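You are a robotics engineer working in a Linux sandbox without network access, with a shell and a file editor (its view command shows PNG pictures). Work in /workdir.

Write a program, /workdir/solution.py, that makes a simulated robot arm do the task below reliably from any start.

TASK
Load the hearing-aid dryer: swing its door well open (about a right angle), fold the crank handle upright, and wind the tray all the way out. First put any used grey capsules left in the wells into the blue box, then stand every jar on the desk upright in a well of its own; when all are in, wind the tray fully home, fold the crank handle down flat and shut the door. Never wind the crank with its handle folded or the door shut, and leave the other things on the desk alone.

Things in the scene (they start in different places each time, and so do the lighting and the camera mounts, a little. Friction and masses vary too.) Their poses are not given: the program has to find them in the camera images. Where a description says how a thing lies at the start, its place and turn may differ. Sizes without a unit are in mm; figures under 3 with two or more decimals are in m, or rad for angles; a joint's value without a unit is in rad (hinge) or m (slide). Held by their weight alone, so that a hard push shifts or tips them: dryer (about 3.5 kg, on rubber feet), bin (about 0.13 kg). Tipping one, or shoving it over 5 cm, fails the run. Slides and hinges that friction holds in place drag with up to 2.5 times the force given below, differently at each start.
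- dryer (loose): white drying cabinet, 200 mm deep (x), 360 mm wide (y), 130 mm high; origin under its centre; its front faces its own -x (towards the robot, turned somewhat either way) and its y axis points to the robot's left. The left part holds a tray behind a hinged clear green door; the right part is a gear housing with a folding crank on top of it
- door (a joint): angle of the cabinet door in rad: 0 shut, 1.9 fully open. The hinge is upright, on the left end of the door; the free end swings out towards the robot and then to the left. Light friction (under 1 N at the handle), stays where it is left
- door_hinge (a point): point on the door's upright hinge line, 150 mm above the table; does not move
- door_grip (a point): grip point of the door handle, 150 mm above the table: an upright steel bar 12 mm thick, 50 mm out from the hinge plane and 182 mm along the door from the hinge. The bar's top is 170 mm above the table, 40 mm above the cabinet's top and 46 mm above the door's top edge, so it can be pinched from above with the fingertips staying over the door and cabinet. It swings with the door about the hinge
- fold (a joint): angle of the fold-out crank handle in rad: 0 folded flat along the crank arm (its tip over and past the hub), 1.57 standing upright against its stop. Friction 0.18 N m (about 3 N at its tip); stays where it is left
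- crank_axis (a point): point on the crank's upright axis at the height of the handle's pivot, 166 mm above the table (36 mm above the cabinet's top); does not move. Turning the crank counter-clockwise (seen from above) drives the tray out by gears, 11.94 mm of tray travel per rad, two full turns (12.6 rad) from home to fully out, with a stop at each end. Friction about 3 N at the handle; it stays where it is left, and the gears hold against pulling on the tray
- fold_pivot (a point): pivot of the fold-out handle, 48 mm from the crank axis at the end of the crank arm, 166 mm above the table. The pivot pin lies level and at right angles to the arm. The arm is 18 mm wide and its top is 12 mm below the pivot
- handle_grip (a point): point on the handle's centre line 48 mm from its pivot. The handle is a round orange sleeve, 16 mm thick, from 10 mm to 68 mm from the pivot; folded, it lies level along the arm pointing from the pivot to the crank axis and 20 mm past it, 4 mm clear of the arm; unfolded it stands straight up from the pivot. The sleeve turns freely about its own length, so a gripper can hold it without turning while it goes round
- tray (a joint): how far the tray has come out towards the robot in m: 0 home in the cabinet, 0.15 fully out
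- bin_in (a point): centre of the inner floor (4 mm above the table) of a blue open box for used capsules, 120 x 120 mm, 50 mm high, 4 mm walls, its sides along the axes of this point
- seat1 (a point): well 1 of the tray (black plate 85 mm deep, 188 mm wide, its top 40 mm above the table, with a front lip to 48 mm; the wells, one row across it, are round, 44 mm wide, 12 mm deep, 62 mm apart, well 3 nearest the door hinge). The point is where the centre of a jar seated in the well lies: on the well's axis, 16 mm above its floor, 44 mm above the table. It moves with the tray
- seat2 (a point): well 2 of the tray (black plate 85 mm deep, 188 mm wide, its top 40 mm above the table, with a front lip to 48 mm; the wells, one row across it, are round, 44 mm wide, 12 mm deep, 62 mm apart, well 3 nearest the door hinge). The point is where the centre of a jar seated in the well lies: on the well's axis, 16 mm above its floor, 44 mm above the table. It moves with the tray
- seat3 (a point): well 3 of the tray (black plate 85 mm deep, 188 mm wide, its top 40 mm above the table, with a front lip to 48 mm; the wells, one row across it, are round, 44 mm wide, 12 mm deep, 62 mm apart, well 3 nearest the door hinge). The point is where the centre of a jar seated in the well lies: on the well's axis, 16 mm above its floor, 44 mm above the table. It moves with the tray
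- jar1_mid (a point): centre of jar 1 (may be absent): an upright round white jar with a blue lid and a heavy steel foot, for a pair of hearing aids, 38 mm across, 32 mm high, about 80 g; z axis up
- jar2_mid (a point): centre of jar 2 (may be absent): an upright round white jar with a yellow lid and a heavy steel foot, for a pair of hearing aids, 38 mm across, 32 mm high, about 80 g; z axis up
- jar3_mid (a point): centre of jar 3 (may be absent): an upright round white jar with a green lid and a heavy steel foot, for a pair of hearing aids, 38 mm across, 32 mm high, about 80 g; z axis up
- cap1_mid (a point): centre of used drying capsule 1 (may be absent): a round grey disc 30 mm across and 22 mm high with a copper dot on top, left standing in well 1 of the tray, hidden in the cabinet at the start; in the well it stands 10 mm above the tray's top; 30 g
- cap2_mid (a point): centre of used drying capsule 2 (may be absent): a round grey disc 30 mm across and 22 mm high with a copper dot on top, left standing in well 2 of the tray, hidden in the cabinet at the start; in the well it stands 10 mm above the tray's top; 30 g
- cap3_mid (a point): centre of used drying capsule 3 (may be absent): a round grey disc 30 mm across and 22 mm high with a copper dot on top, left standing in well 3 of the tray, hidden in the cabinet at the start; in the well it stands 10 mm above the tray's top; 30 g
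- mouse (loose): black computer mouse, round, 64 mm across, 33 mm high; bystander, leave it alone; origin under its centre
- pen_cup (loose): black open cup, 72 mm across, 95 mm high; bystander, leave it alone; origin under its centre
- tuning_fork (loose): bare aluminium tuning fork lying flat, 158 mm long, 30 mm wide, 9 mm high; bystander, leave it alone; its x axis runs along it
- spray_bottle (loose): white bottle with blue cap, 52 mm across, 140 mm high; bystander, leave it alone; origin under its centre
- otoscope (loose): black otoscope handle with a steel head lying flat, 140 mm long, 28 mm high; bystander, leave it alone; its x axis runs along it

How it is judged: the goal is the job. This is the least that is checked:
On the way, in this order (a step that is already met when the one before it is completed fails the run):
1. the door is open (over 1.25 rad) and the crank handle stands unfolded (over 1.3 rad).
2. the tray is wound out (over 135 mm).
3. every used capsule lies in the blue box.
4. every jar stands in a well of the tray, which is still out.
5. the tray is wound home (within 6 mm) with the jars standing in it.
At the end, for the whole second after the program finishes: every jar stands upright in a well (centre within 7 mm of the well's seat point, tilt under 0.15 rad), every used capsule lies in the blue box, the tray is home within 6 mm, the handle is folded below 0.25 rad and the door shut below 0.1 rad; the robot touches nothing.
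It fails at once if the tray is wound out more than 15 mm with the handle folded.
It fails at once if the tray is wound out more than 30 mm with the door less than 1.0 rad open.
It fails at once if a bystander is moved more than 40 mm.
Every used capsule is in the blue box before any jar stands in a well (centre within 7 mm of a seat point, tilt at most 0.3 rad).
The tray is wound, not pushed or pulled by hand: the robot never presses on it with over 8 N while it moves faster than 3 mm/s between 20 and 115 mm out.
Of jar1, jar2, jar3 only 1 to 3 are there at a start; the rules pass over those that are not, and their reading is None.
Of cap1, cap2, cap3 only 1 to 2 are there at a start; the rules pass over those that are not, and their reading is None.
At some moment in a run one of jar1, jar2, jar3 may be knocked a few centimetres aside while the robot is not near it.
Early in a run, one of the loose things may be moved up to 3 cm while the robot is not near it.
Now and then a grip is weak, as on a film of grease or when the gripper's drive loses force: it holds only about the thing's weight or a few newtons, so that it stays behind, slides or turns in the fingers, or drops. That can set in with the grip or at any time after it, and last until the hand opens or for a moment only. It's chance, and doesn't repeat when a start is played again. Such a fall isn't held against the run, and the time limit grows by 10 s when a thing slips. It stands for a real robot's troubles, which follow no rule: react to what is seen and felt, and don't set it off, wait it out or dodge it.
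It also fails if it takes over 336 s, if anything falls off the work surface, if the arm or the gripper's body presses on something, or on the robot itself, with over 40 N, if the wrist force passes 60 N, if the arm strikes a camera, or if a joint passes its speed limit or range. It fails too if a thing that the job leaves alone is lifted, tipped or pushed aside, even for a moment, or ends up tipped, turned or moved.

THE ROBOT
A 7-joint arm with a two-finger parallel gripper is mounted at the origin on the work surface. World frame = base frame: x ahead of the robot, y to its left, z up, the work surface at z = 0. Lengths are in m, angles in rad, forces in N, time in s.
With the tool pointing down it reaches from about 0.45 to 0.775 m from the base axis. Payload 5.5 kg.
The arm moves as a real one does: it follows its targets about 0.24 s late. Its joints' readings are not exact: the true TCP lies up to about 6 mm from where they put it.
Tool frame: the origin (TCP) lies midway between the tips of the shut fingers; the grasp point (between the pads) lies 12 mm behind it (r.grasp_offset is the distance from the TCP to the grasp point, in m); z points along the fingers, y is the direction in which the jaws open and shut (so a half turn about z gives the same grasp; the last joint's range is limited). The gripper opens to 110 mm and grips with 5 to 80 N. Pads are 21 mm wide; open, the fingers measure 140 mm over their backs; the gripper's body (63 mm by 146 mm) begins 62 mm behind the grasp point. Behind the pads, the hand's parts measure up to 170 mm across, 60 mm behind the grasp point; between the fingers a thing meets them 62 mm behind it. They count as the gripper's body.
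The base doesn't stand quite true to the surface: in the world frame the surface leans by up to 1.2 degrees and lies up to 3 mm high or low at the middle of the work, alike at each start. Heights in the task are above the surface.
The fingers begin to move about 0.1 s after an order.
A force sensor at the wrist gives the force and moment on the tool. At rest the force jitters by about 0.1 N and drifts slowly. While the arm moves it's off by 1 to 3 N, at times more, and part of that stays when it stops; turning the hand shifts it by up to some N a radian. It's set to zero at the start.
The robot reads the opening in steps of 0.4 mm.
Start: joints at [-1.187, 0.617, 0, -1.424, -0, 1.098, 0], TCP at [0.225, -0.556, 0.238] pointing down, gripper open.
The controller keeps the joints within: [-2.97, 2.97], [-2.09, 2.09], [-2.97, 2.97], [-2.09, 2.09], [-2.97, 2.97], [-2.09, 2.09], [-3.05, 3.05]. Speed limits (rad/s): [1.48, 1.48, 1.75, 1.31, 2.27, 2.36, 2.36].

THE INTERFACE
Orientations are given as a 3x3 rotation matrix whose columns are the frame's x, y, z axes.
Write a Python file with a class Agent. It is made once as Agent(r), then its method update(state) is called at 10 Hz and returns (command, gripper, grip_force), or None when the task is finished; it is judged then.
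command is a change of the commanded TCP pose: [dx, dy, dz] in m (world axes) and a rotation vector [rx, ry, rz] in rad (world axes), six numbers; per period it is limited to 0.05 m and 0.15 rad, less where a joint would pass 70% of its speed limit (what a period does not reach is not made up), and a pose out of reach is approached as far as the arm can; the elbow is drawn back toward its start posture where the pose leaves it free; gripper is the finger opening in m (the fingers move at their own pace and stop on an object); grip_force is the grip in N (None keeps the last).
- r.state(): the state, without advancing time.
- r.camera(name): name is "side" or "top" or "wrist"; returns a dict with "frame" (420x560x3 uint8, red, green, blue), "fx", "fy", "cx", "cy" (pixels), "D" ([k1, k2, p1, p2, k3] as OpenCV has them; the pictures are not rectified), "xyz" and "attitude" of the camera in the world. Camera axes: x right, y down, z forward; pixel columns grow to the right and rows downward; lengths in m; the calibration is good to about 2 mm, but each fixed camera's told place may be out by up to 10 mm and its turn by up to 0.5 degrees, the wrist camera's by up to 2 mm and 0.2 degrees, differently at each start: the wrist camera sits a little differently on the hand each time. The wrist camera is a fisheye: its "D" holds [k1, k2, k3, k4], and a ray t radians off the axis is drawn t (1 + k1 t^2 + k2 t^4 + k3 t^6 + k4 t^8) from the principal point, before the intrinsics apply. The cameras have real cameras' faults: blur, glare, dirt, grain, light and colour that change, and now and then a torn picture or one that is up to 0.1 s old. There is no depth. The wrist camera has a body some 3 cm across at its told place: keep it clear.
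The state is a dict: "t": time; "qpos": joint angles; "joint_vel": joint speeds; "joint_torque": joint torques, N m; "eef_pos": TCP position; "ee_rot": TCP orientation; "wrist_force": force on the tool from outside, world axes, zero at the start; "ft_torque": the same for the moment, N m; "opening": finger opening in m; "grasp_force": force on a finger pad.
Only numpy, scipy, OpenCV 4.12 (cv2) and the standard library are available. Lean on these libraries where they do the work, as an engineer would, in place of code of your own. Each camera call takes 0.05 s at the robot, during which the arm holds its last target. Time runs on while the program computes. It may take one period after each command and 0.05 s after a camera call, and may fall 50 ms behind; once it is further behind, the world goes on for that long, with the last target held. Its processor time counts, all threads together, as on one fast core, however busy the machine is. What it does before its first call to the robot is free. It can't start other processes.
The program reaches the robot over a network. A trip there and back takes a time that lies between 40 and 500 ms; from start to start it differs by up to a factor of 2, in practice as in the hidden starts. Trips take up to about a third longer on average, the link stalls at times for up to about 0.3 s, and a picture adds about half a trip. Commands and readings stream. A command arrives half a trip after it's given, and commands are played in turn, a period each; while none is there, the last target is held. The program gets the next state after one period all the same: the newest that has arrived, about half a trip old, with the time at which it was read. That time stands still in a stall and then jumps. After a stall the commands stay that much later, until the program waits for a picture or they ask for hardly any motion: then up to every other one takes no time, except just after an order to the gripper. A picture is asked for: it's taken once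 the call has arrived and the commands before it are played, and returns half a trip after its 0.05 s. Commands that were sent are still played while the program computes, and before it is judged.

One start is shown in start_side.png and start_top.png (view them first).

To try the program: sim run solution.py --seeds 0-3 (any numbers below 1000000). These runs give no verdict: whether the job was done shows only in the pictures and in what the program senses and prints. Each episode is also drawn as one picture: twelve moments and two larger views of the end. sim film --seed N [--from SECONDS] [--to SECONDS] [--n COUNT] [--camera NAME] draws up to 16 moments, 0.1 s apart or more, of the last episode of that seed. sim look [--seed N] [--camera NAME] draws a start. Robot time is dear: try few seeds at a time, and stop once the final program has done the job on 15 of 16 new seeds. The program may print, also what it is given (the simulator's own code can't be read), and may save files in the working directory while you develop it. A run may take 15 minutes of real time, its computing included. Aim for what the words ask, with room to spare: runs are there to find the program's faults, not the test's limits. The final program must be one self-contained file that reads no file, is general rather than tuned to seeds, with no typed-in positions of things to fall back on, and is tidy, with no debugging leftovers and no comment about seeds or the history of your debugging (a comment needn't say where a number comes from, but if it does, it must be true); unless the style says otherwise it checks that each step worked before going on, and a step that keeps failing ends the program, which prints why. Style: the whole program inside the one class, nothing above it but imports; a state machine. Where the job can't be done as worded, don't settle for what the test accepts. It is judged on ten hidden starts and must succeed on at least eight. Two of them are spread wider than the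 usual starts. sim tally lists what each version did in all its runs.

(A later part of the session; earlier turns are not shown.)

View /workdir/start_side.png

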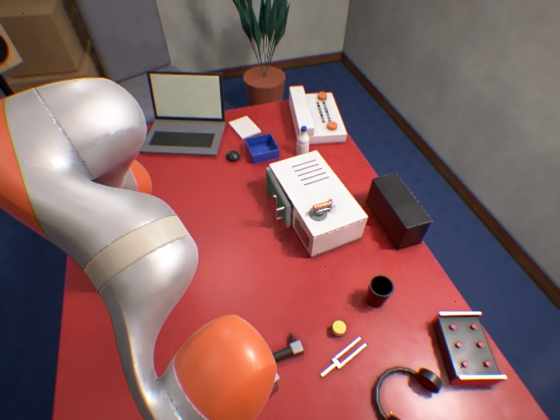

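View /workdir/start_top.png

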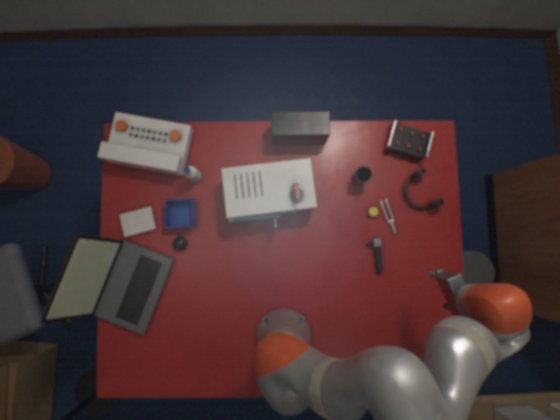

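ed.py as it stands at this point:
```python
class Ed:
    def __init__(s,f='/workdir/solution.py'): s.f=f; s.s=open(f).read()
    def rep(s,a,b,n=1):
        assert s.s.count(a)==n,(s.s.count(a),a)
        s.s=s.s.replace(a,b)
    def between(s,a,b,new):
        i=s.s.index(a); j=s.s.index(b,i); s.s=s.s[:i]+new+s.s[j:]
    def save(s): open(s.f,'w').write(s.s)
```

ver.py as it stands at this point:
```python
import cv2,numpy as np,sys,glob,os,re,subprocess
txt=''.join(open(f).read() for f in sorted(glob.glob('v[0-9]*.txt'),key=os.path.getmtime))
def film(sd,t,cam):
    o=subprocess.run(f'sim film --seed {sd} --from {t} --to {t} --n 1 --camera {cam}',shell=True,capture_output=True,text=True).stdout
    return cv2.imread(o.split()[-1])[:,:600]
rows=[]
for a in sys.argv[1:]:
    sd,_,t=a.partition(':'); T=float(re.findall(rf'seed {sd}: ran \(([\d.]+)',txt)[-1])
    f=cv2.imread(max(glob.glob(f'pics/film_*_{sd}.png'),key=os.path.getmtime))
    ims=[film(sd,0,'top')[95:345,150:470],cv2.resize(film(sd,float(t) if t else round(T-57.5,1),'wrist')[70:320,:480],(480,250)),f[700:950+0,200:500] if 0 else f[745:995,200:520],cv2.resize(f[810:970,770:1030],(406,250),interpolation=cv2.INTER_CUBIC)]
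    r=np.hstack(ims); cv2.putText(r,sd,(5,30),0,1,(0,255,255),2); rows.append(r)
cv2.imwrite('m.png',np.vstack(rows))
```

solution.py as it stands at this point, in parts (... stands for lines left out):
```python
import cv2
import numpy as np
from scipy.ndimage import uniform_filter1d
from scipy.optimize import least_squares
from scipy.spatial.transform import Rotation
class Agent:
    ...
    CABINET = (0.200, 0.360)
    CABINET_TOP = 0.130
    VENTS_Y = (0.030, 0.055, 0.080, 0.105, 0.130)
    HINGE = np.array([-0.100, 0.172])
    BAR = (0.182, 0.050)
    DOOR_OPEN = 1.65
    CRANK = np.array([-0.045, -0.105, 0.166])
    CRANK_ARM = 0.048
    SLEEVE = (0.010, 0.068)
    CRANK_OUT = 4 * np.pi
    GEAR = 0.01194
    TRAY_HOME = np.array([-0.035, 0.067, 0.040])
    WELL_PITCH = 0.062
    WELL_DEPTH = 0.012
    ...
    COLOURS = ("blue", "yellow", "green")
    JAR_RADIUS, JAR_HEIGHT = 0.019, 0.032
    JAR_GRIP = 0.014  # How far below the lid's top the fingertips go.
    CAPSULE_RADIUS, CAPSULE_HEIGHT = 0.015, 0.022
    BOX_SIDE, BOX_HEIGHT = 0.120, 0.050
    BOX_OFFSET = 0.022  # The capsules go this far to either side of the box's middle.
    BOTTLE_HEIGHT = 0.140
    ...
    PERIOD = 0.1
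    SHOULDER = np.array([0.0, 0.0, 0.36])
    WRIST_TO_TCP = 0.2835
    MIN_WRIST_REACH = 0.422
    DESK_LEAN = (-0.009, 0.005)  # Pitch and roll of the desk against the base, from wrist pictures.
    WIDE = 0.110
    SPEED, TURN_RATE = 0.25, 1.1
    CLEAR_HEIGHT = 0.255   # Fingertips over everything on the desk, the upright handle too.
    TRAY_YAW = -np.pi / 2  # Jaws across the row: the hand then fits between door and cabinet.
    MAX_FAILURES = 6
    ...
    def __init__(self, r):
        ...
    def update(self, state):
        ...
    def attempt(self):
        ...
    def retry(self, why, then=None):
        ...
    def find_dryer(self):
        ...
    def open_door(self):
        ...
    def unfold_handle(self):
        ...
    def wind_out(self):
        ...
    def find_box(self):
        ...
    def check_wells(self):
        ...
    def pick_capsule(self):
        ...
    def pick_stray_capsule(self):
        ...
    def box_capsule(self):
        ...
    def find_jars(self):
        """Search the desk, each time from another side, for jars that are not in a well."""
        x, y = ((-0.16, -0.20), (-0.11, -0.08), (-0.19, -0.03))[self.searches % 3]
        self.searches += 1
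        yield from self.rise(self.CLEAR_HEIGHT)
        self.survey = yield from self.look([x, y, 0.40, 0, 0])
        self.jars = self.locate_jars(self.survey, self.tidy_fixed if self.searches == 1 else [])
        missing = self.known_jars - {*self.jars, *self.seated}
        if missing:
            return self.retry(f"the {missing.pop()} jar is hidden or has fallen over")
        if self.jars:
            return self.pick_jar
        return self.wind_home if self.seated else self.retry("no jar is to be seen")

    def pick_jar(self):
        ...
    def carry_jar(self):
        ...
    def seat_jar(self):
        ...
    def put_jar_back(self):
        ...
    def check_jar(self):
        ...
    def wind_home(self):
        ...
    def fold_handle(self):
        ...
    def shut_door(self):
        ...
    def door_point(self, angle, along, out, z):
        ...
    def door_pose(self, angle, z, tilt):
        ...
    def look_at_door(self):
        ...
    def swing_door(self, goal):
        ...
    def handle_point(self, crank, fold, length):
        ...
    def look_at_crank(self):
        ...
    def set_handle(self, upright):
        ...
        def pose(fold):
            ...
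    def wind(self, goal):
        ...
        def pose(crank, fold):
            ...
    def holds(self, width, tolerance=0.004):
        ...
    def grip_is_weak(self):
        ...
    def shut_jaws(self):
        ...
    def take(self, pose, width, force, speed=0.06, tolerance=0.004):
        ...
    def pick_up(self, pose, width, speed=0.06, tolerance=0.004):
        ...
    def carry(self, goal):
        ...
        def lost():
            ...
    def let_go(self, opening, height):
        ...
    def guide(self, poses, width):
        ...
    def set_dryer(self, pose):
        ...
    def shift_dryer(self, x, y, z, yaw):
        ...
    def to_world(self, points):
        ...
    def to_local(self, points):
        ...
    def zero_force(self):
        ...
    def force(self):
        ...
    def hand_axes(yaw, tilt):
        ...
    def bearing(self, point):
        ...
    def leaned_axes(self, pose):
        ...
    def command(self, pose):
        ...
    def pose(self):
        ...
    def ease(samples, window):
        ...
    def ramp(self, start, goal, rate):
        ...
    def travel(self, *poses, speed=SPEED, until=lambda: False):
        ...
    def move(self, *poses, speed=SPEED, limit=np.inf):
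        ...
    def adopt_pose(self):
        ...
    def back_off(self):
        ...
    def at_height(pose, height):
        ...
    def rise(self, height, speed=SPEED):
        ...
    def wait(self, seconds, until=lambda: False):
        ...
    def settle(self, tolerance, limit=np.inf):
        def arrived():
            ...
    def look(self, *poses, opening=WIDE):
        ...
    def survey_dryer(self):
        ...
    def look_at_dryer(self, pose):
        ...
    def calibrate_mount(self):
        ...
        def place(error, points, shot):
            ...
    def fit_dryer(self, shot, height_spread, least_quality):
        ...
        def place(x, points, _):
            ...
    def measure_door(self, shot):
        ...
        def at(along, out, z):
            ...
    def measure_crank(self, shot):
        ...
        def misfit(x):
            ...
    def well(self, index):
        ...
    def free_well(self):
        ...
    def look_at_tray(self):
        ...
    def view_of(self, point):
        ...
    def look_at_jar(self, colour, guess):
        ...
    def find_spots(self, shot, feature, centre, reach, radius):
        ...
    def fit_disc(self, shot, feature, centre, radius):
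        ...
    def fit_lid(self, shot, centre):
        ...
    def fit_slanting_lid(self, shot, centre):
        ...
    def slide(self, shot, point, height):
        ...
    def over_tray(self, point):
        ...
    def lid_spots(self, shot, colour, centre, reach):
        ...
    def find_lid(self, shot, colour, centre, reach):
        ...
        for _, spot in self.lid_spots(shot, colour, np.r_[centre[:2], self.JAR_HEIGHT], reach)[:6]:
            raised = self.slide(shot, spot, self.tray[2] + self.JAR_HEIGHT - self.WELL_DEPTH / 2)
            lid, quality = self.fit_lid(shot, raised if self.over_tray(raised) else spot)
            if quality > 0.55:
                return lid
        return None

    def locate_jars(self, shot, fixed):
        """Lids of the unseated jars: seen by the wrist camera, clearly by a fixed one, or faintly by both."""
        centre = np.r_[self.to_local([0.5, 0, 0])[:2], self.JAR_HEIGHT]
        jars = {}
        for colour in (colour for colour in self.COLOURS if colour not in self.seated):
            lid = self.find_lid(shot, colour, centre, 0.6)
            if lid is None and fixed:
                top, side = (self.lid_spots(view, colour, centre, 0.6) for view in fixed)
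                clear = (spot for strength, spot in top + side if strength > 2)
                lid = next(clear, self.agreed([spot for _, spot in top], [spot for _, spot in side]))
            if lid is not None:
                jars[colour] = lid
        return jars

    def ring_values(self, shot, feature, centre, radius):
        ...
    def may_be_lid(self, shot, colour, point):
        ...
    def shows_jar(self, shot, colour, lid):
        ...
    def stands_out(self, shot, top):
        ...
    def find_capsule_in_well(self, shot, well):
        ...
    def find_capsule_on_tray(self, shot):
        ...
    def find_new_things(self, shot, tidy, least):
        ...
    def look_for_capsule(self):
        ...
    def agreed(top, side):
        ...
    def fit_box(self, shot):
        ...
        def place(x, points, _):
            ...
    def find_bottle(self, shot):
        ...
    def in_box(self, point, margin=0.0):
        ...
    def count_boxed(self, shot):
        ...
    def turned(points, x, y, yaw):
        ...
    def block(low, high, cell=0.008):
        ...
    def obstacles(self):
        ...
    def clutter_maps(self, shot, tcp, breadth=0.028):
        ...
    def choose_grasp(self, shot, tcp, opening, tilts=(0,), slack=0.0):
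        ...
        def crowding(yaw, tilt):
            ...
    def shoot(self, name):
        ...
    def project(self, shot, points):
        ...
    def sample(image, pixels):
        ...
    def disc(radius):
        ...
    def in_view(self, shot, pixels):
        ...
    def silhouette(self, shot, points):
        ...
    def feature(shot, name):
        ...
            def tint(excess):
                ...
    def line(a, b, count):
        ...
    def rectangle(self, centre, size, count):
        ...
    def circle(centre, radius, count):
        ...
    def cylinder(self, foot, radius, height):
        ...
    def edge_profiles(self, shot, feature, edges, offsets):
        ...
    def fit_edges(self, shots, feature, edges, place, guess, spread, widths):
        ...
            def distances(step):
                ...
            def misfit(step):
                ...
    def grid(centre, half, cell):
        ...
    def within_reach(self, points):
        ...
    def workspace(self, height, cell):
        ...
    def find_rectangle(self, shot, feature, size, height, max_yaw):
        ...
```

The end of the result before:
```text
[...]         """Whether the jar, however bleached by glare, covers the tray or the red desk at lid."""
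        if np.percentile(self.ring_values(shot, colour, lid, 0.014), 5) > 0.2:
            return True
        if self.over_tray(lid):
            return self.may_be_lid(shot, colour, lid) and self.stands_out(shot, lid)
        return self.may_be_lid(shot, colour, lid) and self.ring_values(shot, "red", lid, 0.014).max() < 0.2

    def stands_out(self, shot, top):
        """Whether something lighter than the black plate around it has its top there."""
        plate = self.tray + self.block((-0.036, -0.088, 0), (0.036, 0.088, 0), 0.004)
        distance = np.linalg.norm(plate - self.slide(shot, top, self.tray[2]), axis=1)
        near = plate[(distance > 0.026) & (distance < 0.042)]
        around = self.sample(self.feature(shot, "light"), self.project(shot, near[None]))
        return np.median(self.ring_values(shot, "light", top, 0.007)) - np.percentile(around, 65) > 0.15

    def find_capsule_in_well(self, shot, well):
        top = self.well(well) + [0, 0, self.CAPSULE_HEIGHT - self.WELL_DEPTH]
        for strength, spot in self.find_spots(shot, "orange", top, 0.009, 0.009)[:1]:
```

```bash
cd /workdir && python3 - <<'E'
from ed import Ed
e=Ed()
e.rep("self.locate_jars(self.survey, self.tidy_fixed if self.searches == 1 else [])","self.locate_jars(self.survey)")
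e.rep("def locate_jars(self, shot, fixed):","def locate_jars(self, shot):")
e.rep('''            if lid is None and fixed:
                top, side = (self.lid_spots(view, colour, centre, 0.6) for view in fixed)
''','''            if lid is None and colour not in self.known_jars:
                top, side = (self.lid_spots(view, colour, centre, 0.6) for view in self.tidy_fixed)
''')
e.save()
E
python3 -m pyflakes solution.py; sim run solution.py --seeds 200-203 2>&1 | tee v4.txt | grep -v 'drawn\|printed'; python3 ver.py 200 201 202 203
```

View /workdir/m.png

```text
seed 200: ran (257.28 s, 1.68 s of it while the program computed)
  peaks (forces smoothed over 0.04 s; joint_speed as a share of its limit): {'wrist_N': 13.92, 'joint_speed': 0.55}
    Done: 2 capsule(s) in the box, 3 jar(s) in the shut dryer.
seed 201: ran (193.38 s, 2.31 s of it while the program computed)
  peaks (forces smoothed over 0.04 s; joint_speed as a share of its limit): {'wrist_N': 12.22, 'joint_speed': 0.63}
    Done: 1 capsule(s) in the box, 2 jar(s) in the shut dryer.
seed 202: ran (195.09 s, 2.36 s of it while the program computed)
  peaks (forces smoothed over 0.04 s; joint_speed as a share of its limit): {'wrist_N': 14.97, 'joint_speed': 0.62}
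    Done: 1 capsule(s) in the box, 2 jar(s) in the shut dryer.
seed 203: ran (210.72 s, 2.35 s of it while the program computed)
  peaks (forces smoothed over 0.04 s; joint_speed as a share of its limit): {'wrist_N': 14.0, 'joint_speed': 0.56}
    Done: 2 capsule(s) in the box, 2 jar(s) in the shut dryer.
4 run
```

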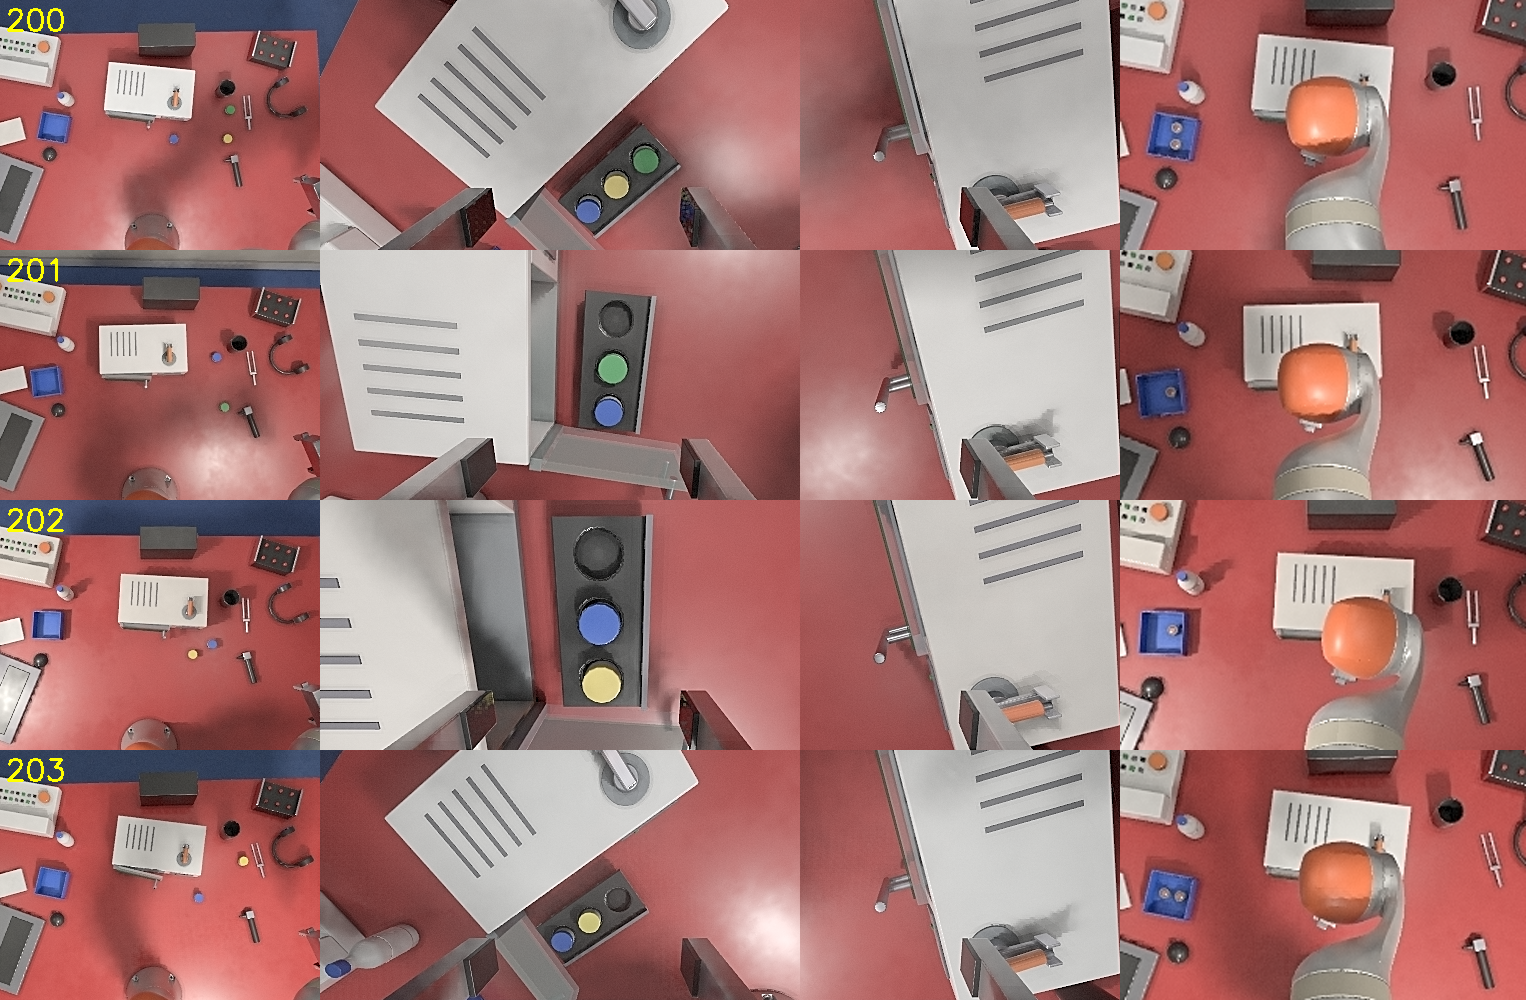

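```bash
cd /workdir && sim run solution.py --seeds 204-207 2>&1 | tee v5.txt | grep -v 'drawn\|printed'; python3 ver.py 204 205 206 207
```

View /workdir/m.png

```text
seed 204: ran (189.83 s, 2.83 s of it while the program computed)
  peaks (forces smoothed over 0.04 s; joint_speed as a share of its limit): {'wrist_N': 11.7, 'joint_speed': 0.58}
    Done: 2 capsule(s) in the box, 1 jar(s) in the shut dryer.
seed 205: ran (223.68 s, 1.63 s of it while the program computed)
  peaks (forces smoothed over 0.04 s; joint_speed as a share of its limit): {'wrist_N': 16.09, 'joint_speed': 0.64}
    112 s, pick_jar: the grip feels weak; gripping again.
    Done: 1 capsule(s) in the box, 3 jar(s) in the shut dryer.
seed 206: ran (194.52 s, 2.51 s of it while the program computed)
  peaks (forces smoothed over 0.04 s; joint_speed as a share of its limit): {'wrist_N': 11.94, 'joint_speed': 0.61}
    Done: 1 capsule(s) in the box, 2 jar(s) in the shut dryer.
seed 207: ran (191.33 s, 2.3 s of it while the program computed)
  peaks (forces smoothed over 0.04 s; joint_speed as a share of its limit): {'wrist_N': 10.7, 'joint_speed': 0.62}
    Done: 1 capsule(s) in the box, 2 jar(s) in the shut dryer.
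4 run
```

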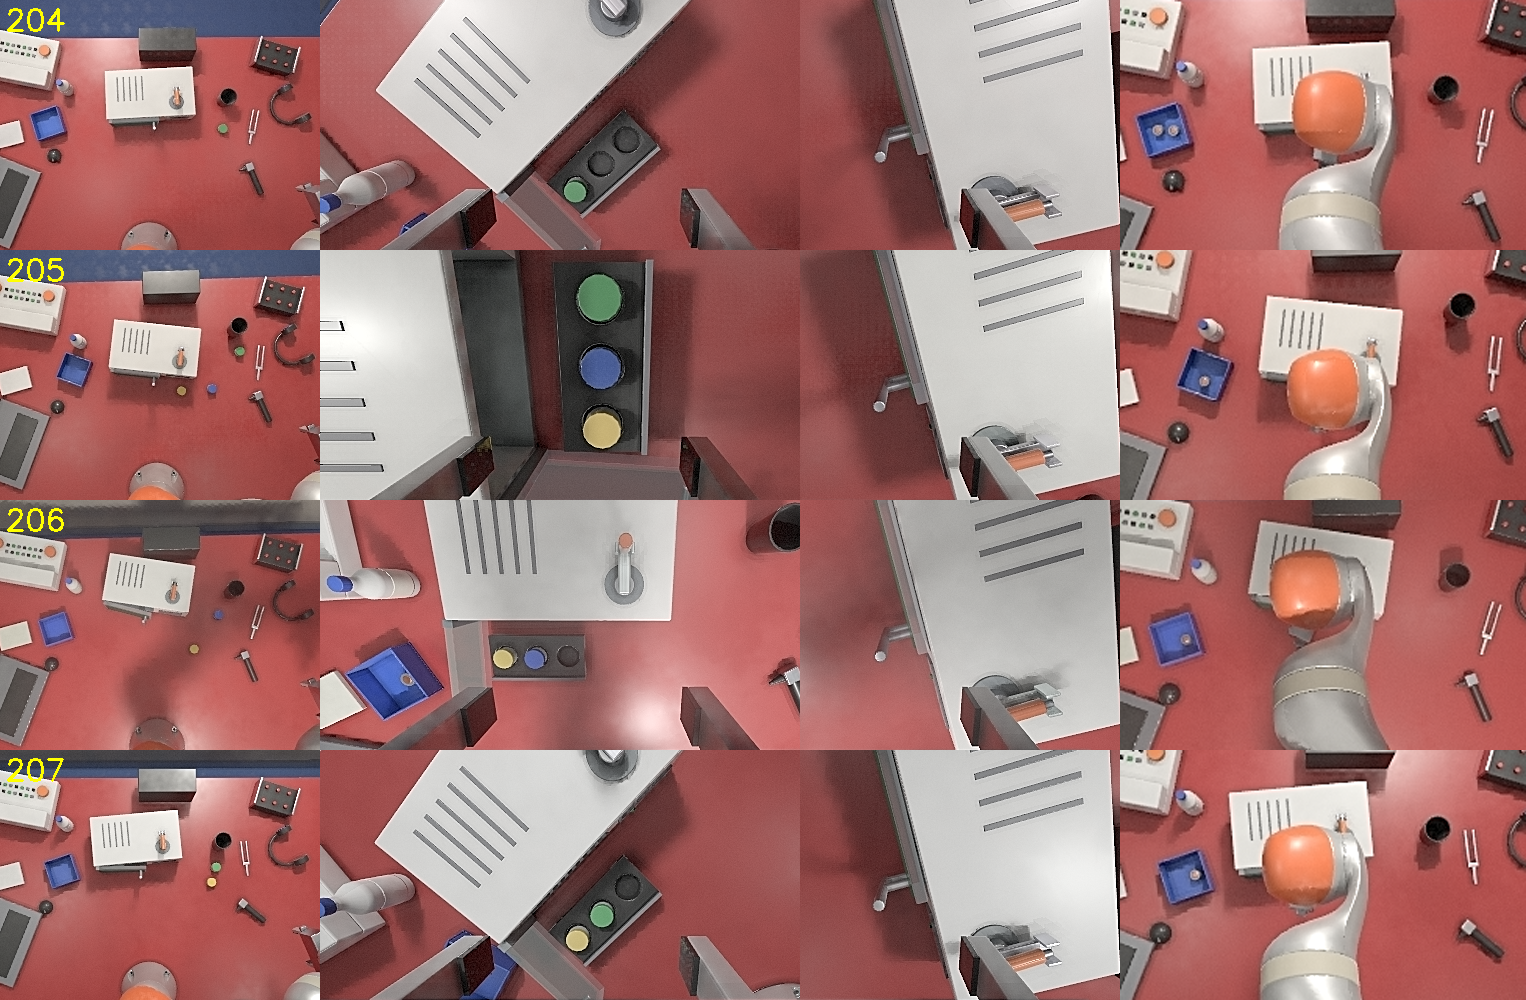

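```bash
cd /workdir && sim run solution.py --seeds 208-211 2>&1 | tee v6.txt | grep -v 'drawn\|printed'; python3 ver.py 208 209 210 211
```

View /workdir/m.png

```text
seed 208: ran (210.2 s, 2.08 s of it while the program computed)
  peaks (forces smoothed over 0.04 s; joint_speed as a share of its limit): {'wrist_N': 9.9, 'joint_speed': 0.62}
    Done: 1 capsule(s) in the box, 3 jar(s) in the shut dryer.
seed 209: ran (191.02 s, 2.77 s of it while the program computed)
  peaks (forces smoothed over 0.04 s; joint_speed as a share of its limit): {'wrist_N': 14.37, 'joint_speed': 0.53}
    Done: 2 capsule(s) in the box, 1 jar(s) in the shut dryer.
seed 210: ran (224.04 s, 1.63 s of it while the program computed)
  peaks (forces smoothed over 0.04 s; joint_speed as a share of its limit): {'wrist_N': 9.3, 'joint_speed': 0.57}
    90 s, pick_capsule: the grip feels weak; gripping again.
    Done: 2 capsule(s) in the box, 3 jar(s) in the shut dryer.
seed 211: ran (168.47 s, 3.24 s of it while the program computed)
  peaks (forces smoothed over 0.04 s; joint_speed as a share of its limit): {'wrist_N': 13.77, 'joint_speed': 0.6}
    Done: 1 capsule(s) in the box, 1 jar(s) in the shut dryer.
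4 run
```

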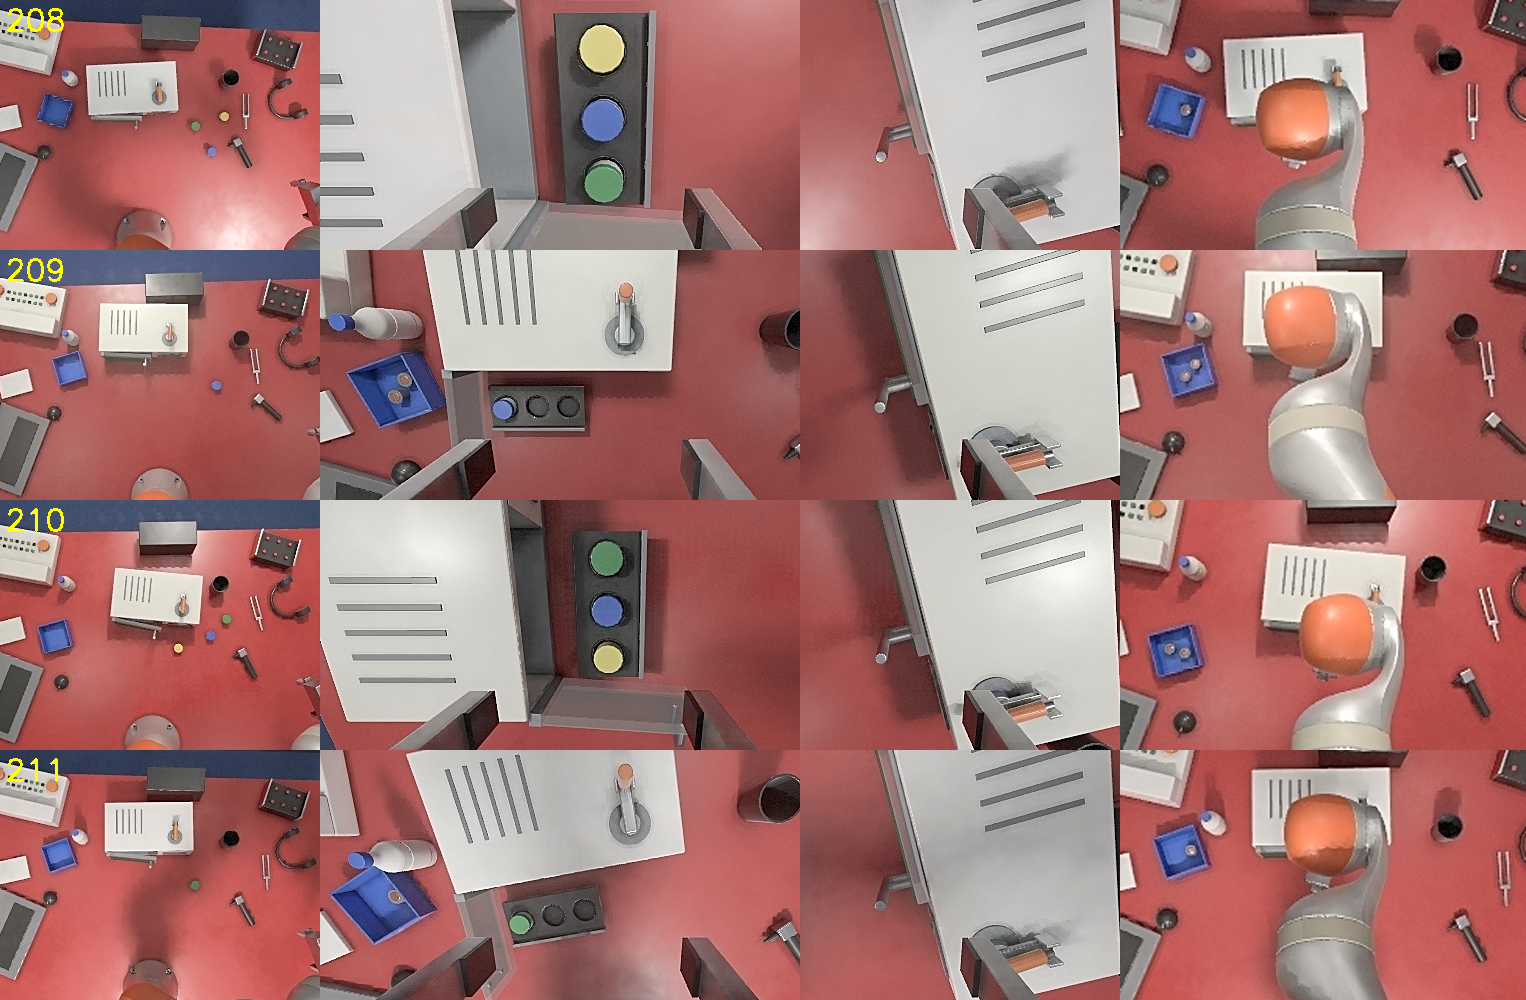

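```bash
cd /workdir && sim run solution.py --seeds 212-215 2>&1 | tee v7.txt | grep -v 'drawn\|printed'; python3 ver.py 212 213 214 215; sim tally | tail -12
```

View /workdir/m.png

```text
seed 212: ran (204.98 s, 1.63 s of it while the program computed)
  peaks (forces smoothed over 0.04 s; joint_speed as a share of its limit): {'wrist_N': 14.27, 'joint_speed': 0.59}
    72 s, pick_capsule: the grip feels weak; gripping again.
    Done: 1 capsule(s) in the box, 3 jar(s) in the shut dryer.
seed 213: ran (173.54 s, 3.0 s of it while the program computed)
  peaks (forces smoothed over 0.04 s; joint_speed as a share of its limit): {'wrist_N': 12.38, 'joint_speed': 0.61}
    Done: 1 capsule(s) in the box, 1 jar(s) in the shut dryer.
seed 214: ran (176.42 s, 3.15 s of it while the program computed)
  peaks (forces smoothed over 0.04 s; joint_speed as a share of its limit): {'wrist_N': 20.73, 'joint_speed': 0.62}
    Done: 1 capsule(s) in the box, 1 jar(s) in the shut dryer.
seed 215: ran (218.5 s, 1.72 s of it while the program computed)
  peaks (forces smoothed over 0.04 s; joint_speed as a share of its limit): {'wrist_N': 12.45, 'joint_speed': 0.6}
    73 s, pick_capsule: the jaws shut to 0 mm; trying again.
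    Done: 1 capsule(s) in the box, 3 jar(s) in the shut dryer.
4 run
version 12, dev.py: 1 runs, on seeds 14; peak wrist force 13 N, highest fall 126 mm, largest shift of a thing to be left alone 0 mm
version 13, dev.py: 1 runs, on seeds 14; peak wrist force 13 N, highest fall 84 mm, largest shift of a thing to be left alone 0 mm
version 14, dev.py: 1 runs, on seeds 1; peak wrist force 13 N, highest fall 1 mm, largest shift of a thing to be left alone 0 mm
version 15, dev.py: 3 runs, on seeds 4-6; peak wrist force 18 N, highest fall 4 mm, largest shift of a thing to be left alone 0 mm
version 16, dev.py: 4 runs, on seeds 10,12,15-16; peak wrist force 18 N, highest fall 3 mm, largest shift of a thing to be left alone 0 mm
version 17, dev.py: 2 runs, on seeds 10,15; peak wrist force 15 N, highest fall 2 mm, largest shift of a thing to be left alone 0 mm
version 18, dev.py: 1 runs, on seeds 15; peak wrist force 17 N, highest fall 5 mm, largest shift of a thing to be left alone 0 mm
version 19, dev.py: 3 runs, on seeds 4,17-18; peak wrist force 14 N, highest fall 3 mm, largest shift of a thing to be left alone 0 mm
version 20, solution.py: 12 runs, on seeds 100-111; peak wrist force 18 N, highest fall 4 mm, largest shift of a thing to be left alone 0 mm
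version 21, dev.py: 1 runs, on seeds 104; peak wrist force 18 N, highest fall 1 mm, largest shift of a thing to be left alone 0 mm
version 22, dev.py: 1 runs, on seeds 104; peak wrist force 18 N, highest fall 1 mm, largest shift of a thing to be left alone 0 mm
version 23, solution.py as it stands: 16 runs, on seeds 200-215; peak wrist force 21 N, highest fall 3 mm, largest shift of a thing to be left alone 0 mm
```

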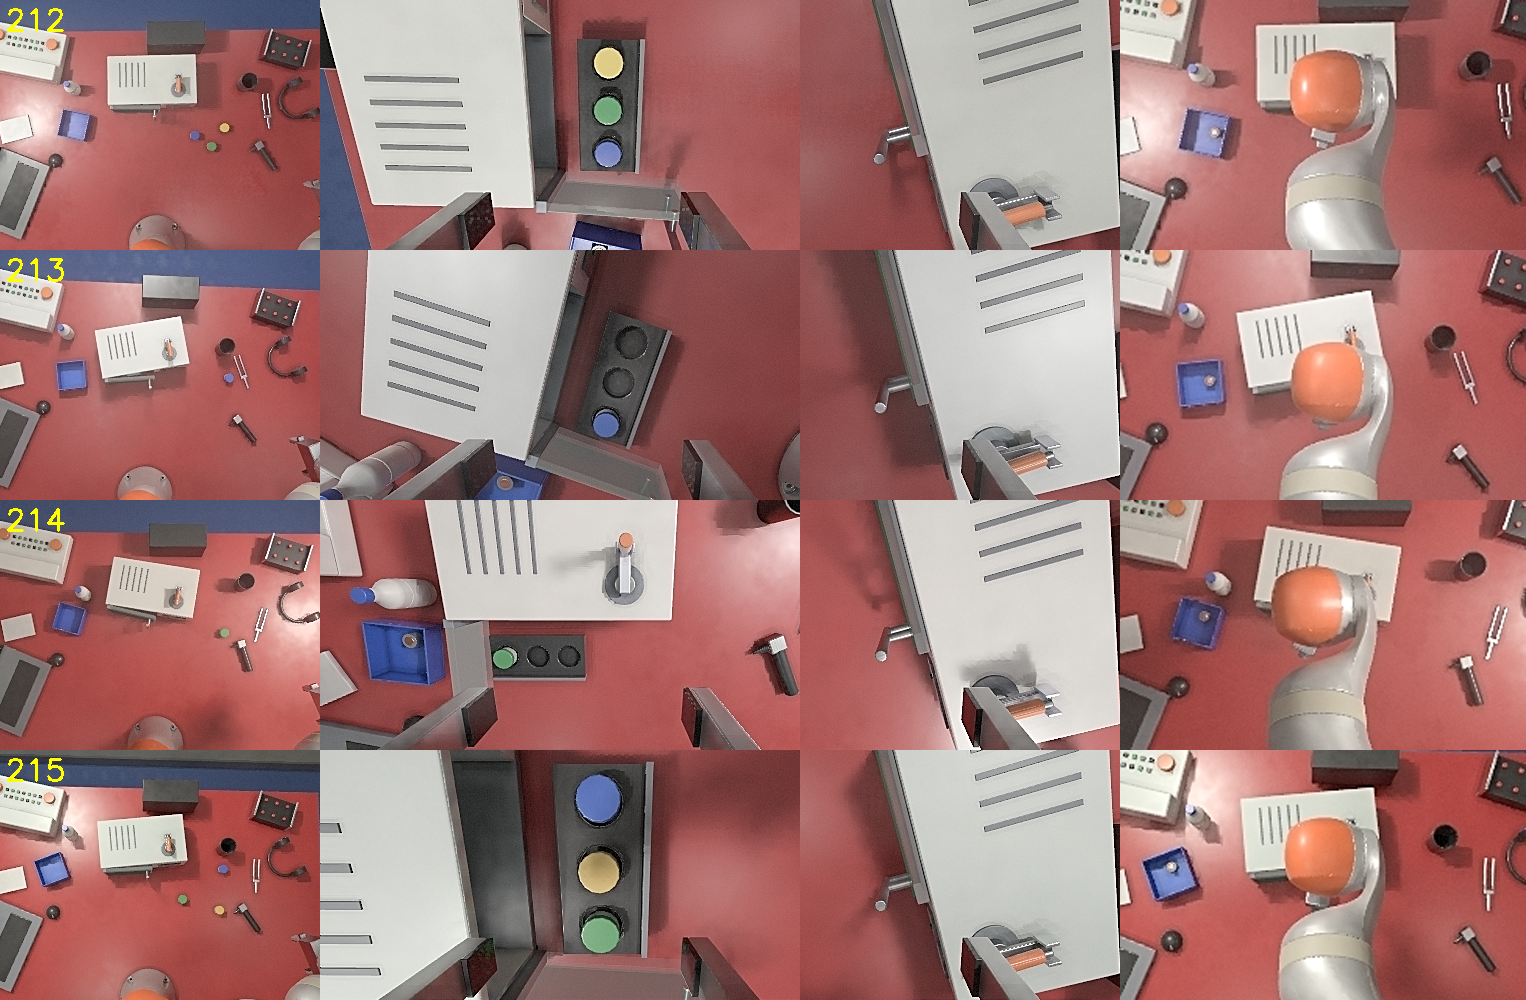

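```bash
cd /workdir && cp $(sim film --seed 215 --from 68 --to 80 --n 16 --camera wrist | awk '{print $NF}') m.png; head -8 solution.py; grep -nE '^[a-zA-Z]' solution.py; grep -niE 'seed|debug|open\(' solution.py; wc -l solution.py
```

View /workdir/m.png

```text
import cv2
import numpy as np
from scipy.ndimage import uniform_filter1d
from scipy.optimize import least_squares
from scipy.spatial.transform import Rotation


class Agent:
1:import cv2
2:import numpy as np
3:from scipy.ndimage import uniform_filter1d
4:from scipy.optimize import least_squares
5:from scipy.spatial.transform import Rotation
8:class Agent:
1329 solution.py
```

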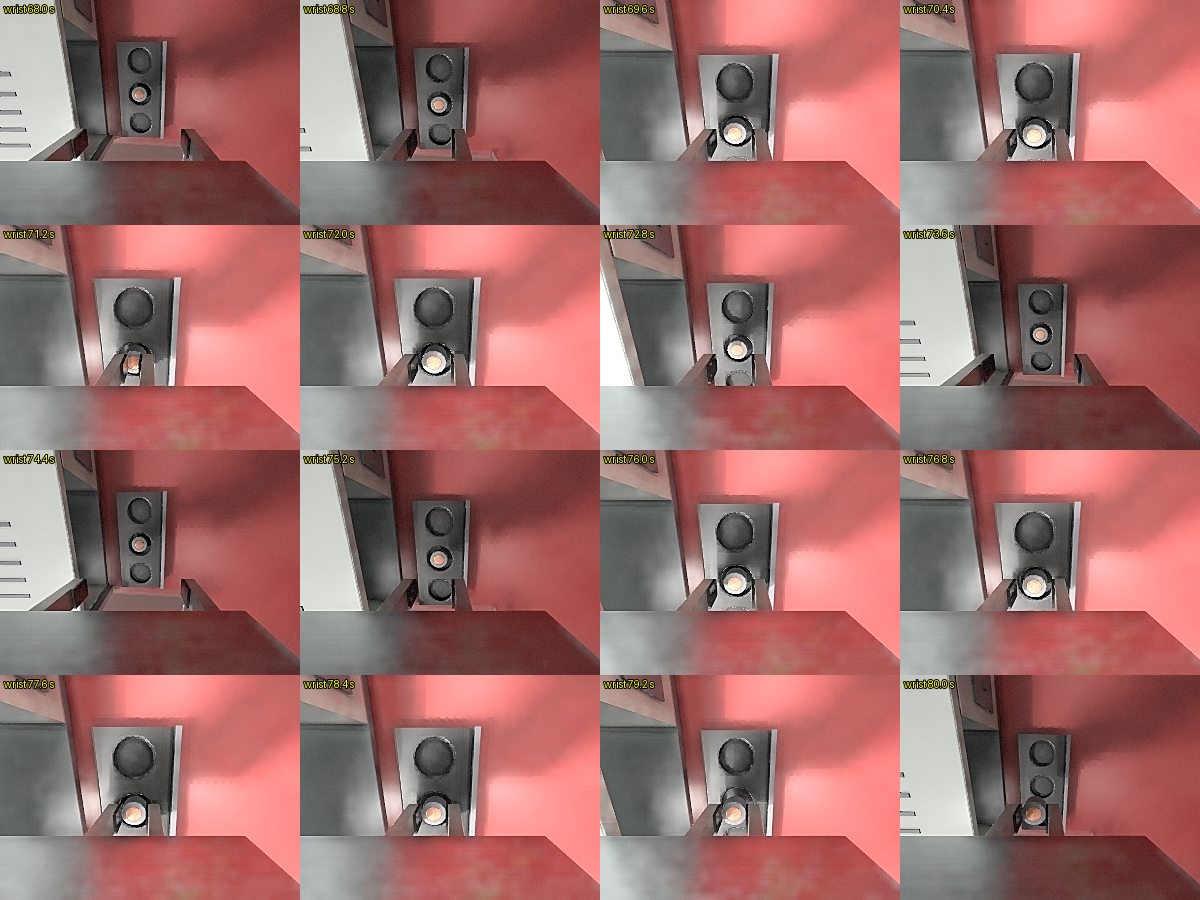

